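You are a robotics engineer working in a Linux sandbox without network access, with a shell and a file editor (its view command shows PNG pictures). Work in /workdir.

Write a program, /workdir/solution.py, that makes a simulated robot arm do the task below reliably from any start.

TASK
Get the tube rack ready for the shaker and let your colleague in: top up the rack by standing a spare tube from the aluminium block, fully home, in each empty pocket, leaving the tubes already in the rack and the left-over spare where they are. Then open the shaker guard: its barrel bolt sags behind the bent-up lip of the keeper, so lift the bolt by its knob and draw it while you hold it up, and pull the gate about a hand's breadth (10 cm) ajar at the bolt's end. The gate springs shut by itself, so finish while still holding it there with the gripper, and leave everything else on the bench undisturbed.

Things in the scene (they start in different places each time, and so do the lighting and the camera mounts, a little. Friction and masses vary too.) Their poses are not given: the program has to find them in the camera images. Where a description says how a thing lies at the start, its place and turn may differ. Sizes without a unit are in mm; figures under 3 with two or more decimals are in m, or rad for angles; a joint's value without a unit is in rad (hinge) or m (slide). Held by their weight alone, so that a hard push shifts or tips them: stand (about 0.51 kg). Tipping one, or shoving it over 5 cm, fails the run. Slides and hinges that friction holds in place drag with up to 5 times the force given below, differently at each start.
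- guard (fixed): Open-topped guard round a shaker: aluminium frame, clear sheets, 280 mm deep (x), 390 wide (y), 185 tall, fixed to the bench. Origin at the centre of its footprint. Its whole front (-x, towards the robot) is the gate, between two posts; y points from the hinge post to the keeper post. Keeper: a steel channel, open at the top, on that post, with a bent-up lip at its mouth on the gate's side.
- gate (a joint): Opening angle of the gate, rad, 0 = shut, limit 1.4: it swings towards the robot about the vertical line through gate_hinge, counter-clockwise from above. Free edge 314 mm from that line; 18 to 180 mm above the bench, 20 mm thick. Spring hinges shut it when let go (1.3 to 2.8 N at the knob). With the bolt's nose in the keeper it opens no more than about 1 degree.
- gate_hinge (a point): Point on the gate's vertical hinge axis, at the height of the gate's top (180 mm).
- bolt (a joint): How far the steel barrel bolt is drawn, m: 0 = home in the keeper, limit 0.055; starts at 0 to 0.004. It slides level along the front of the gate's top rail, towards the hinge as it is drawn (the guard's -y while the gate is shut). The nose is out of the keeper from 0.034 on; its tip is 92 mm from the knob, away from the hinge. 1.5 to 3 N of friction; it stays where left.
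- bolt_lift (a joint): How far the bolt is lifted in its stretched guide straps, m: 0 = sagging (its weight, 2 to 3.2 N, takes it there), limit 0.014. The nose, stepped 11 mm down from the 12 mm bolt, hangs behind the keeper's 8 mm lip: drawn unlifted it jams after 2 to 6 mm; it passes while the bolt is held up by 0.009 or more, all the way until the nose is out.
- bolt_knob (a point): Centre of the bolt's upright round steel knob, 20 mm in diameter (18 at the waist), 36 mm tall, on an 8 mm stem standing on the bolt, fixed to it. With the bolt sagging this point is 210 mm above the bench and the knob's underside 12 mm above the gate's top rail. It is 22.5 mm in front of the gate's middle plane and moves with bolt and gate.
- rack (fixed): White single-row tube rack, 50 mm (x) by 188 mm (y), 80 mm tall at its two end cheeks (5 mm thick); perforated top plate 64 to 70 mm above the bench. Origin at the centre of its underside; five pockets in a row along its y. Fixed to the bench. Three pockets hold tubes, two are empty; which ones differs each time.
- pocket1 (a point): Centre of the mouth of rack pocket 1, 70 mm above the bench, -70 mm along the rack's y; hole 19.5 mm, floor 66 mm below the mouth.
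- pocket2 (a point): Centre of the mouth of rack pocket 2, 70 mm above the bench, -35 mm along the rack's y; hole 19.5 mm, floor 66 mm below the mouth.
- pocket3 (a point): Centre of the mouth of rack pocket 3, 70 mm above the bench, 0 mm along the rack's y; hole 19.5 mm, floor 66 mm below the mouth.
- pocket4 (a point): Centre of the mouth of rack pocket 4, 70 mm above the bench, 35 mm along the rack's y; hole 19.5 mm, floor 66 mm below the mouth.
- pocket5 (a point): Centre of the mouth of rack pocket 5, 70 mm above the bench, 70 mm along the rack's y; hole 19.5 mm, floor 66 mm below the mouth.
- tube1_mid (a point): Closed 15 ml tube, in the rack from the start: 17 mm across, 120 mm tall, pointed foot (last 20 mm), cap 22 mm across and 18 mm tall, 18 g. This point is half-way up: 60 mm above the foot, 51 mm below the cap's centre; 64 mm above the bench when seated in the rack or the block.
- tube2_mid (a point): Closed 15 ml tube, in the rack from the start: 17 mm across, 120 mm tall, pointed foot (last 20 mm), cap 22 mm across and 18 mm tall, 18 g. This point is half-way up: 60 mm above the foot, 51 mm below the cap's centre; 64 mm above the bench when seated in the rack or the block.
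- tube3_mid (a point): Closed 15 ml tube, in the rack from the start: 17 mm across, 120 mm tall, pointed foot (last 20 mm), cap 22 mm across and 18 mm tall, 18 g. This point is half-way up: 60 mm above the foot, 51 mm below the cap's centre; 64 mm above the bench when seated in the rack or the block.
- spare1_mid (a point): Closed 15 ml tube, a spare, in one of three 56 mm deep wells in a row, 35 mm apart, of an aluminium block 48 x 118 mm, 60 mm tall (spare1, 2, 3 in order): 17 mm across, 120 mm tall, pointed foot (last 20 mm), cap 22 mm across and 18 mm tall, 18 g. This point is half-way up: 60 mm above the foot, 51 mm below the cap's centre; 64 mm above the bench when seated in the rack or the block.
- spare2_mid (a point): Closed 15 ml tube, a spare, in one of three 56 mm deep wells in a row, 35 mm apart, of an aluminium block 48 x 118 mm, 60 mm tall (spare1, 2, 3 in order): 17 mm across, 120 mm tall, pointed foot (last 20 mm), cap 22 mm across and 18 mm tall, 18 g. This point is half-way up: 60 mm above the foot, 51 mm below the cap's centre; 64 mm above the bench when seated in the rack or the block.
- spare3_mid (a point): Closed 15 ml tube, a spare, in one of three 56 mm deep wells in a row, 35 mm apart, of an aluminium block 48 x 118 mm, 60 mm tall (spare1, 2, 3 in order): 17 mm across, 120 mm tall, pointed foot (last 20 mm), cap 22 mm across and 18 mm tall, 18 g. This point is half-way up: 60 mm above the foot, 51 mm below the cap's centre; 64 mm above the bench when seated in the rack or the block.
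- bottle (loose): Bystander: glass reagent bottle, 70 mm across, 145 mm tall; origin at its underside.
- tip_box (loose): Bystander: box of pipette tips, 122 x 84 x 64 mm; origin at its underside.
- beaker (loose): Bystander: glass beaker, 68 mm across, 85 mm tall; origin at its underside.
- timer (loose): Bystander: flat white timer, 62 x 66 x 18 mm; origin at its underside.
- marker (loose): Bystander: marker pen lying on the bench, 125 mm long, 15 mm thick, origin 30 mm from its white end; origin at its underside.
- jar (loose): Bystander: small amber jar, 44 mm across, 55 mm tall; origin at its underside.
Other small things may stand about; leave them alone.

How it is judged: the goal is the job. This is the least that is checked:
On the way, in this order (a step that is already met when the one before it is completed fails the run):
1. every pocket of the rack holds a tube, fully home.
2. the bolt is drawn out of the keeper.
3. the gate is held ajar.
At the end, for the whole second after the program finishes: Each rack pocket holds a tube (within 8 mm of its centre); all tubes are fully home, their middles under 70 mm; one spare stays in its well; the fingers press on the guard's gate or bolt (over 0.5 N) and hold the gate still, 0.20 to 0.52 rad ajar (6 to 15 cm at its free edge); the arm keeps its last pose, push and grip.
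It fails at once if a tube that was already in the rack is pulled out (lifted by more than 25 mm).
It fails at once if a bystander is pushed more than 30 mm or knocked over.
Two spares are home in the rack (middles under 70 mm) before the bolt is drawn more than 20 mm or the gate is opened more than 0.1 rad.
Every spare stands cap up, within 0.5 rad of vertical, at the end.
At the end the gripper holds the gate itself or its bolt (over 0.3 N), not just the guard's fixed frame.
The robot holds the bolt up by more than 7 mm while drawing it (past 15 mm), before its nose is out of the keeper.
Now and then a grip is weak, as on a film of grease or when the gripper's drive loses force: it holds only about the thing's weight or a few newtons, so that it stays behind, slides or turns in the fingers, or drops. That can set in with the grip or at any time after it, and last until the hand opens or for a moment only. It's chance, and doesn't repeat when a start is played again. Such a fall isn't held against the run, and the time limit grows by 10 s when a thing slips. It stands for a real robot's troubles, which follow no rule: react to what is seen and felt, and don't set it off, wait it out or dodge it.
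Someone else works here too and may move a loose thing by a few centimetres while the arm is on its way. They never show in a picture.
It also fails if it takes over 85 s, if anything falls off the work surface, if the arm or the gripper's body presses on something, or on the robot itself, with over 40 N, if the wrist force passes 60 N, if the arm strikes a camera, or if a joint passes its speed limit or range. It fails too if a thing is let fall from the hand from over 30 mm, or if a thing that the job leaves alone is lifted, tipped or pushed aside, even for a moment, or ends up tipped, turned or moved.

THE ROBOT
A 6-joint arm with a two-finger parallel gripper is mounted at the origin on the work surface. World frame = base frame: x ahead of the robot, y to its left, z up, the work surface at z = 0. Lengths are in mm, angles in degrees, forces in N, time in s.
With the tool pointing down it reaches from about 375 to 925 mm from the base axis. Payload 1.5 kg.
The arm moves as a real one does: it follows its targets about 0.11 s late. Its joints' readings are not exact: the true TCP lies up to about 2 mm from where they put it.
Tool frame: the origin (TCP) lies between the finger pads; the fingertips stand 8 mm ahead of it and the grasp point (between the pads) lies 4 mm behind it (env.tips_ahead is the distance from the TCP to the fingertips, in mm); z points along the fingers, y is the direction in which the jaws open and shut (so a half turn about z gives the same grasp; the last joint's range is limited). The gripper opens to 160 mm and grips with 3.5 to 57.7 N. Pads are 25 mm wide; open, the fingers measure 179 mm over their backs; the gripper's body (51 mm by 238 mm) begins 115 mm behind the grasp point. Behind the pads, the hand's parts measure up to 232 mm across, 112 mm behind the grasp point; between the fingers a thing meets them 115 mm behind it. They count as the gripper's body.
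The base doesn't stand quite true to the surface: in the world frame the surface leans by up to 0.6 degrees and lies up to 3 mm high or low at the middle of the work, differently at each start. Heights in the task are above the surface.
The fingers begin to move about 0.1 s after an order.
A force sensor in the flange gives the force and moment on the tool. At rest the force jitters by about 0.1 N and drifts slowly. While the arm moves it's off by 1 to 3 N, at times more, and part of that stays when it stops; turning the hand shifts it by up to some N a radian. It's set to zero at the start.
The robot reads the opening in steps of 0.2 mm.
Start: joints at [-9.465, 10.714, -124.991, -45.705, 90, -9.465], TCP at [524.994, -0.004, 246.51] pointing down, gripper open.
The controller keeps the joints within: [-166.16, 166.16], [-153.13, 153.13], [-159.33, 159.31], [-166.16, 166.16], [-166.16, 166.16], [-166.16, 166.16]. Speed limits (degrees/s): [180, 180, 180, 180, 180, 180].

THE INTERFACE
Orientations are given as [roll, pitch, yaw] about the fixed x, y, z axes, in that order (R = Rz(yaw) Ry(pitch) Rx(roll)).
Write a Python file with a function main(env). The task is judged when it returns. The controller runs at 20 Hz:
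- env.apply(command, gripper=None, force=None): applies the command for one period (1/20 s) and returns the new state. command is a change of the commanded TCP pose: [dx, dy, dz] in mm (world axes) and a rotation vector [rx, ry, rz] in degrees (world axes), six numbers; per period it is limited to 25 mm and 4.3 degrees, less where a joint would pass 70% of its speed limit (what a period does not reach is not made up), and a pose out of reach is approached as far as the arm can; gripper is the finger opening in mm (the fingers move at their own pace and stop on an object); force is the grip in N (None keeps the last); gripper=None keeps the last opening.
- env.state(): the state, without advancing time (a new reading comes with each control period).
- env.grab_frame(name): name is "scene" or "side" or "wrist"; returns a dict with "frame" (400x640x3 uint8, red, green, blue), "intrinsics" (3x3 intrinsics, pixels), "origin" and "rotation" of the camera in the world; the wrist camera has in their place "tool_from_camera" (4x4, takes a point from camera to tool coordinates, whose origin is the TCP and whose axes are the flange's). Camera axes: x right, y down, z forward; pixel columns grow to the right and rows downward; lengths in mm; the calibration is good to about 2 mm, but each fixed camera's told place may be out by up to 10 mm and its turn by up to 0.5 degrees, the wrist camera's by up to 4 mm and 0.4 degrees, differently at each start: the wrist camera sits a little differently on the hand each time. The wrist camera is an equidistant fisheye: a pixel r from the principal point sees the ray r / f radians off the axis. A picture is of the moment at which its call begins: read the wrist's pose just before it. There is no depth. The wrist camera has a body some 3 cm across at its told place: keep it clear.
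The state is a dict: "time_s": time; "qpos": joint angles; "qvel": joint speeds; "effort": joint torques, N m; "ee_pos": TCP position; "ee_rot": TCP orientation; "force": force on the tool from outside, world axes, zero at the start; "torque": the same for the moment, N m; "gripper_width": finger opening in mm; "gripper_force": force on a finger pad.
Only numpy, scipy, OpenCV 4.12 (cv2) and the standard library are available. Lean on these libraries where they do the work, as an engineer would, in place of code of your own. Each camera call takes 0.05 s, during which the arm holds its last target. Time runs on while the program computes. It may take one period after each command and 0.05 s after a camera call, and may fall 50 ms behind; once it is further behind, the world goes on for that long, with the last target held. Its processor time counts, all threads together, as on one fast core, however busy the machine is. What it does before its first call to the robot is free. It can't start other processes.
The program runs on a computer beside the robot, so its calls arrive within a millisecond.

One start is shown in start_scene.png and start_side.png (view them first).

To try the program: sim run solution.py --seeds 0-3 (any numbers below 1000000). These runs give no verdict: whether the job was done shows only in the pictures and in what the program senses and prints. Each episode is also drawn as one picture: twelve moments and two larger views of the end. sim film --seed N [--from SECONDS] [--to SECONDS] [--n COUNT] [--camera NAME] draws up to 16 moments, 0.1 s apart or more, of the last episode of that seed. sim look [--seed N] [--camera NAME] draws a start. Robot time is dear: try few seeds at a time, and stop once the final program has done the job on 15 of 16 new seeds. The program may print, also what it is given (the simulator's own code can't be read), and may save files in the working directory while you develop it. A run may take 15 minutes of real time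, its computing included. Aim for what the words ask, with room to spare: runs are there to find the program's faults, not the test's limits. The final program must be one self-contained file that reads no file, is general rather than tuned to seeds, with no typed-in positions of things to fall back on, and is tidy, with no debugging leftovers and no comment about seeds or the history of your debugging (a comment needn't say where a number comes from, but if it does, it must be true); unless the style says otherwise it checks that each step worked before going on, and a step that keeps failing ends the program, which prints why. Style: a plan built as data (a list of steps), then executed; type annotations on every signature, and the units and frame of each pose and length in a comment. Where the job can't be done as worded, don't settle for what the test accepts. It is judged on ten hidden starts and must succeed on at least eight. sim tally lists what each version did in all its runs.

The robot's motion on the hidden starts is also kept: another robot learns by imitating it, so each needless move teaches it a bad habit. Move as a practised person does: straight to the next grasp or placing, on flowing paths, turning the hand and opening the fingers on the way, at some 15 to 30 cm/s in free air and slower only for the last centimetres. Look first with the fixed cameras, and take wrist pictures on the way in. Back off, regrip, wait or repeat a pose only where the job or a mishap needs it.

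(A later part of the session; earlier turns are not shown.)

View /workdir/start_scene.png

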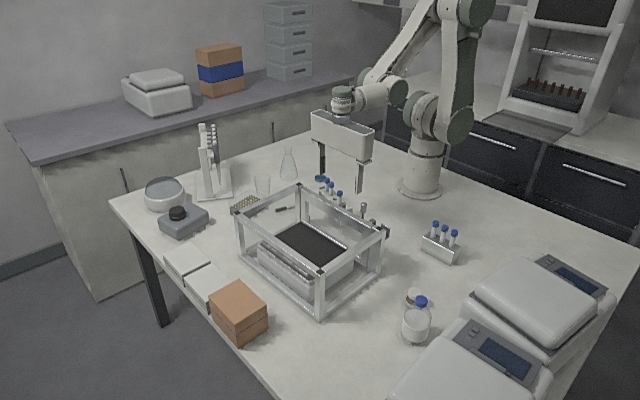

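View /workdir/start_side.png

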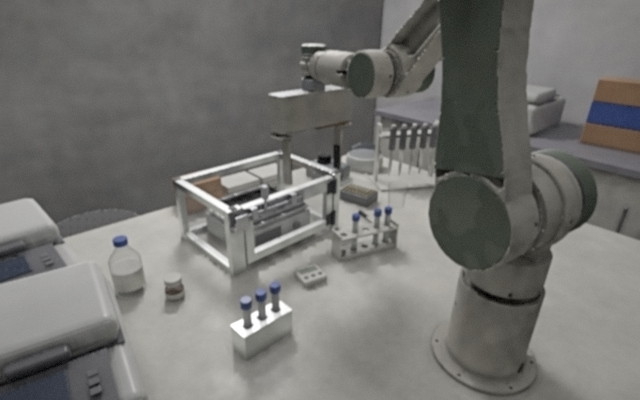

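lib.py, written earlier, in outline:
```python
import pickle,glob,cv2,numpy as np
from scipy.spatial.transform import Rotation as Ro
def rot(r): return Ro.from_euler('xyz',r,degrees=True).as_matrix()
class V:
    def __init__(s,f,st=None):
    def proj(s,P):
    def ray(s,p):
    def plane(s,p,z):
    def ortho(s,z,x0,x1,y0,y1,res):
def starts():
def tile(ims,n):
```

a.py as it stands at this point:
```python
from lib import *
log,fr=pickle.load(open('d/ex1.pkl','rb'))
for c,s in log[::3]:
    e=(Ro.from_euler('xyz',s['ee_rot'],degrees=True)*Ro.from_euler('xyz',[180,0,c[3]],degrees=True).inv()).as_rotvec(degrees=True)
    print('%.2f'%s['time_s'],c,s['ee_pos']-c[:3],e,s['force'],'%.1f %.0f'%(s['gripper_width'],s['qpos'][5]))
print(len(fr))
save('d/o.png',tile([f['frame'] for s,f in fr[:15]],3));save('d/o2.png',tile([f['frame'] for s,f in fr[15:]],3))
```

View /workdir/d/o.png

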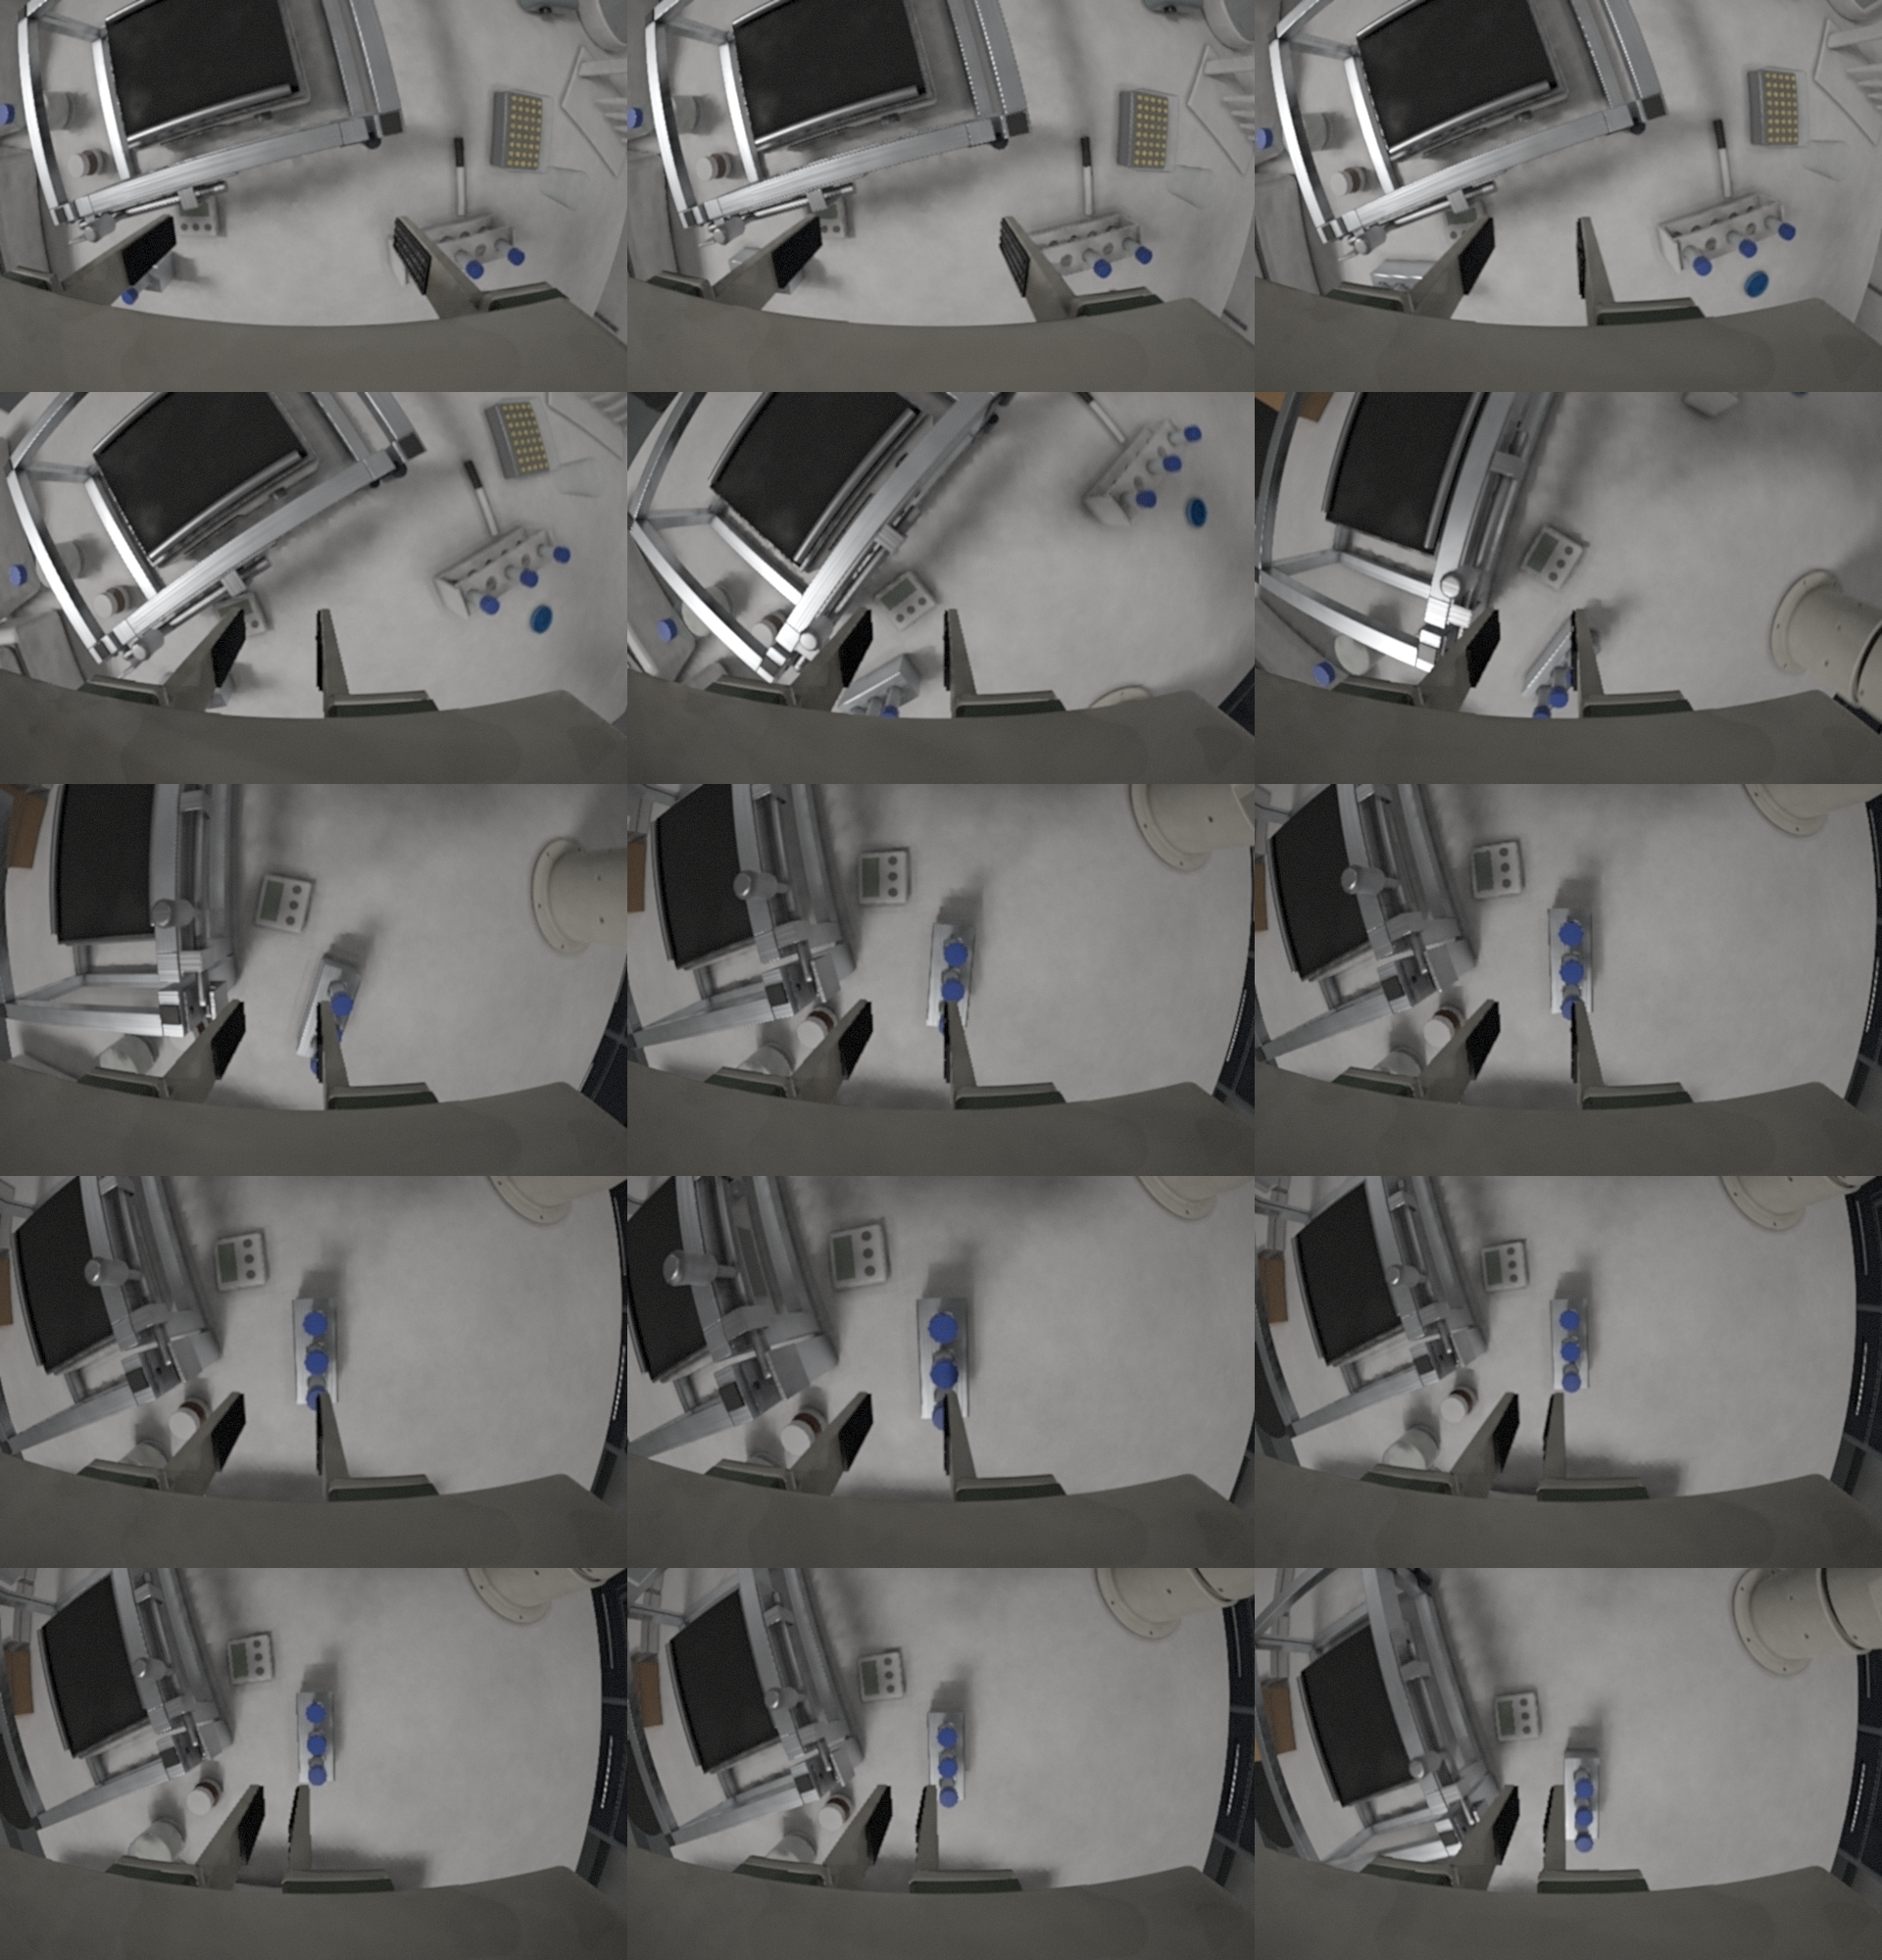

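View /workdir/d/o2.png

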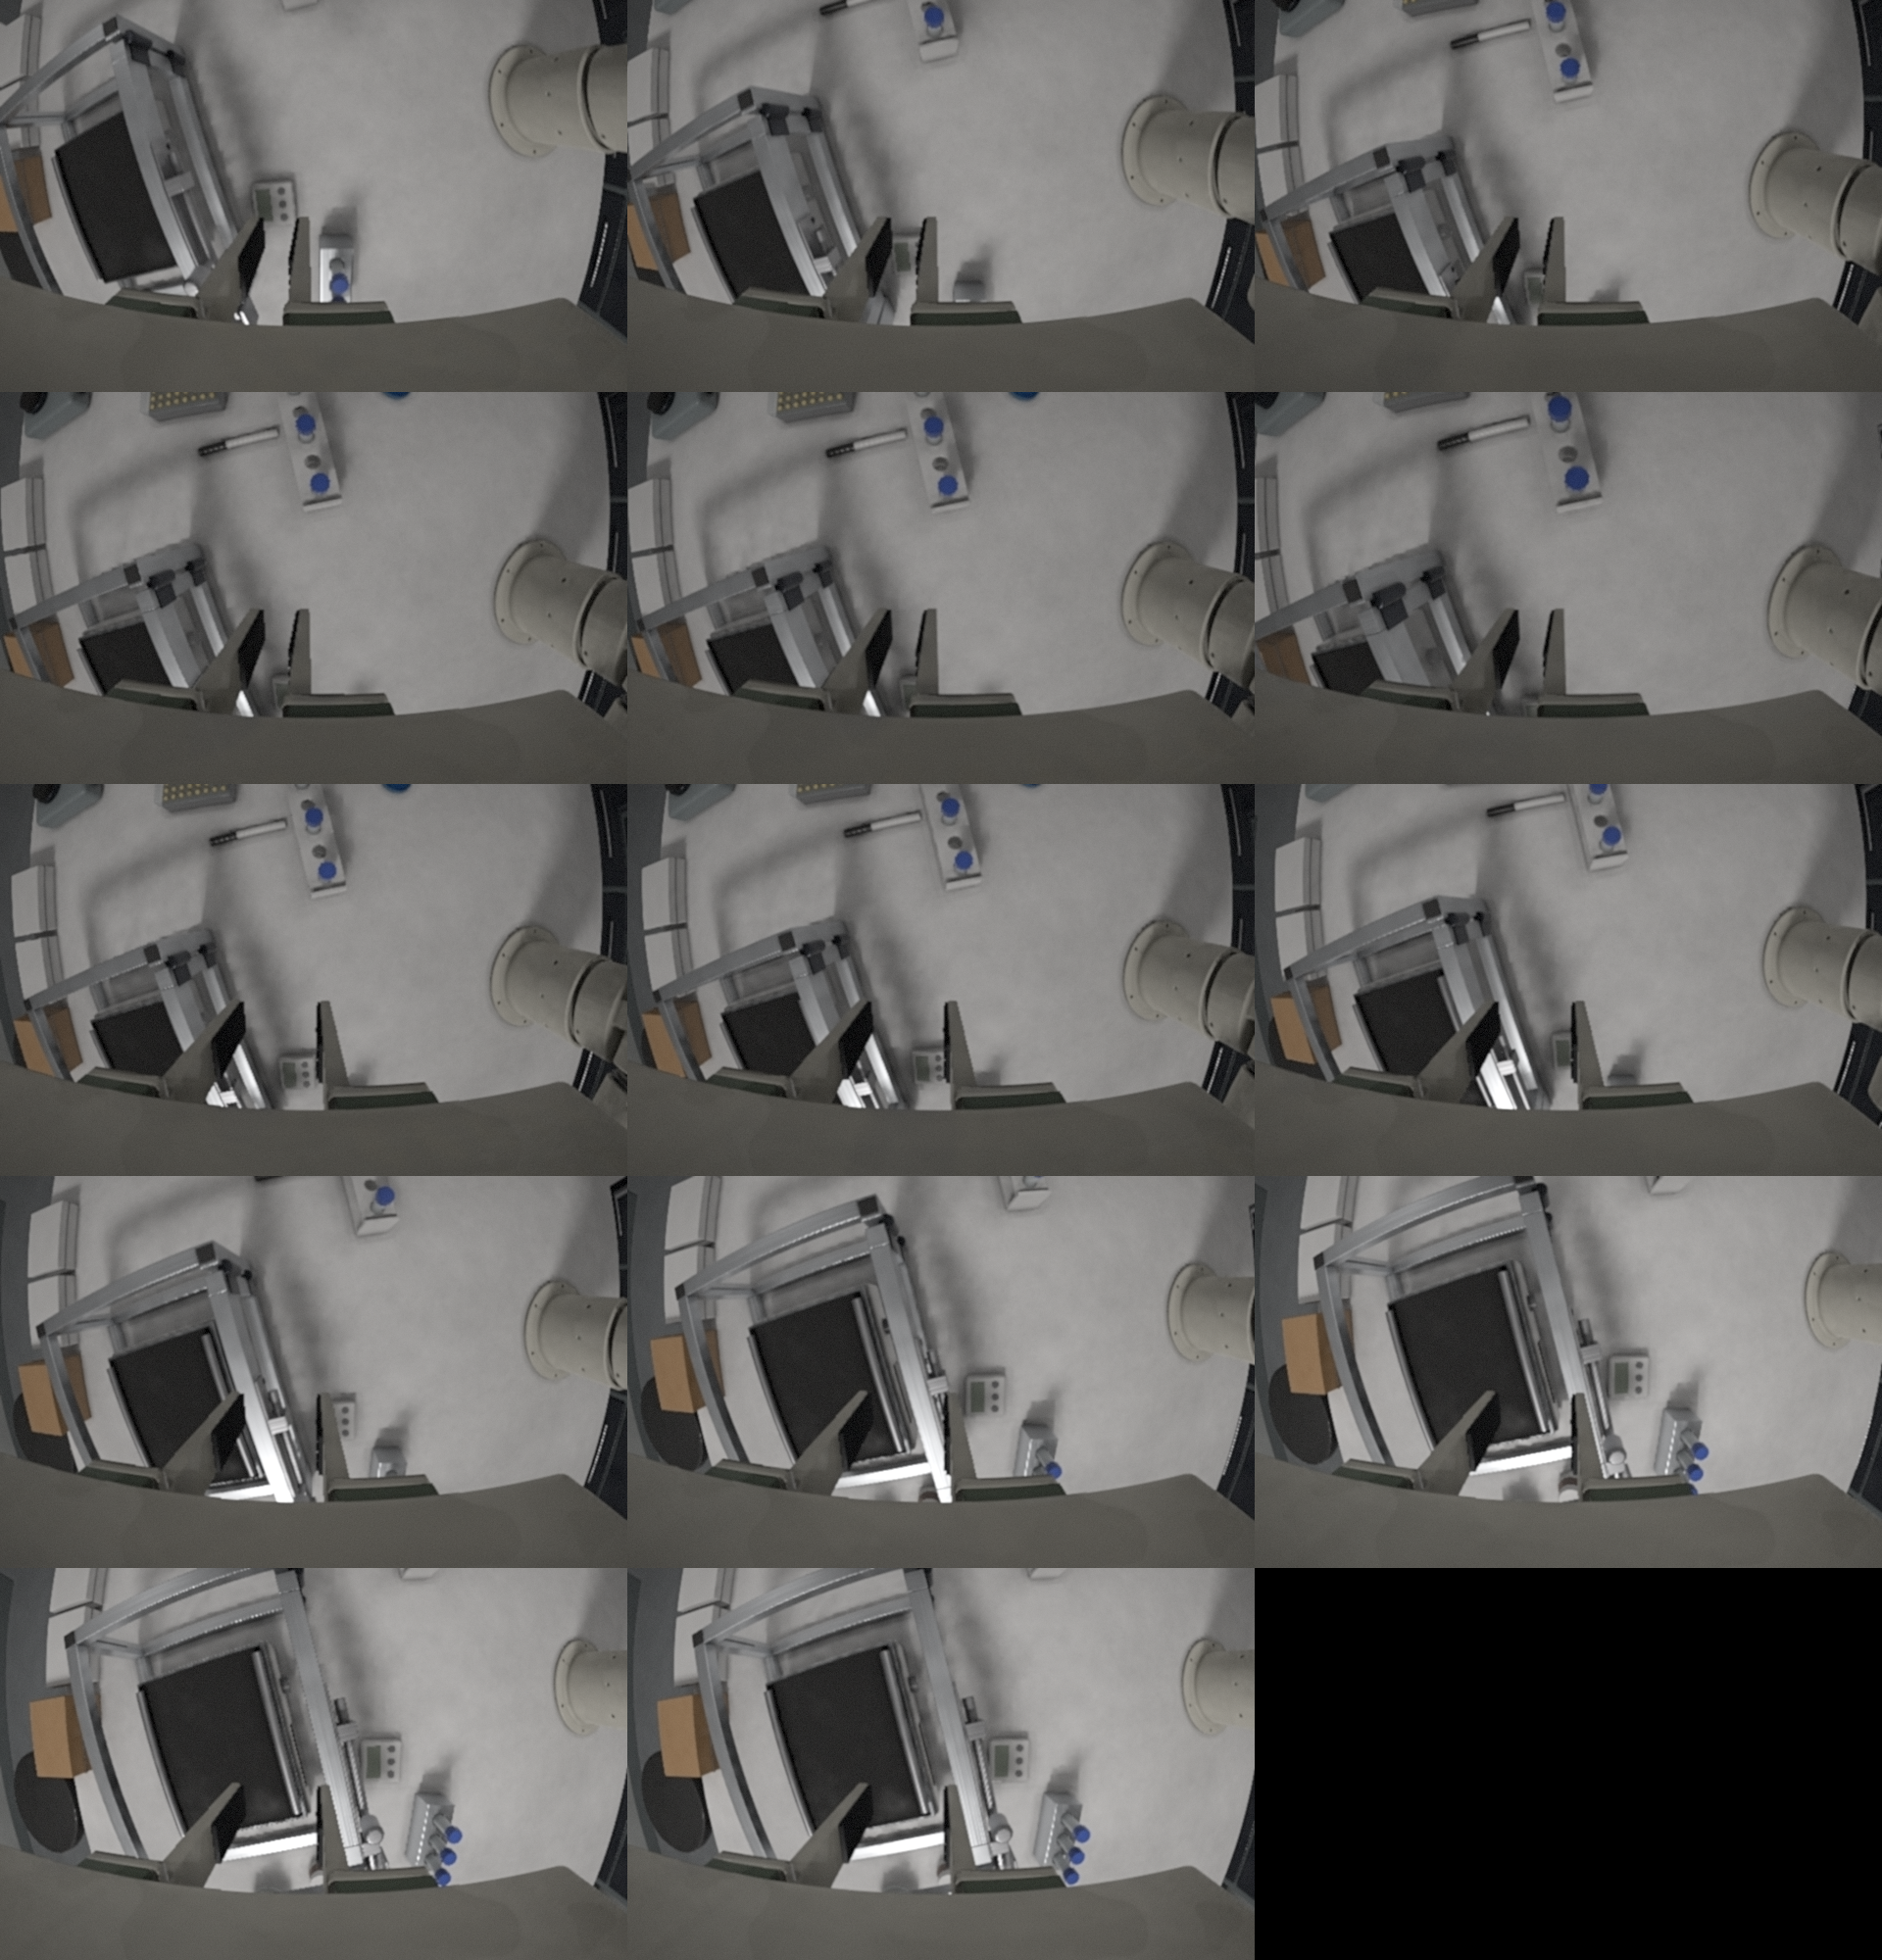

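```bash
cd /workdir; cat > a.py <<'E'
from lib import *
fs=sorted(glob.glob('d/start_*.pkl'))
ims=[]
for f in fs[:12:2]+fs[9:10]+fs[7:8]:
    d=pickle.load(open(f,'rb'));print(d['state']['ee_pos'])
    v=V(d['wrist'],dict(ee_pos=np.zeros(3),ee_rot=np.zeros(3)))
    im=np.clip((v.im/255.)**.6*300,0,255).astype(np.uint8)
    Z=5
    im=cv2.resize(im,None,fx=Z,fy=Z,interpolation=cv2.INTER_CUBIC)
    for y in(-80,80):
        for x in(-12.5,12.5):
            for z in (8,-20,-42):
                p=(v.proj([x,y,z])+.5)*Z-.5
                cv2.circle(im,tuple(int(a) for a in p),2,(255,0,0),-1)
    ims.append(np.hstack([im[210*Z:305*Z,100*Z:190*Z],im[210*Z:305*Z,380*Z:470*Z]]))
save('d/o.png',tile(ims,2))
E
python3 a.py
```

View /workdir/d/o.png

```text
[518.89   1.03 239.08]
[518.96   1.02 239.09]
[519.33   0.95 241.7 ]
[519.34   0.97 241.71]
[519.35   0.95 241.71]
[519.33   0.99 241.69]
[522.92   0.34 242.49]
[519.39   0.99 241.74]
```

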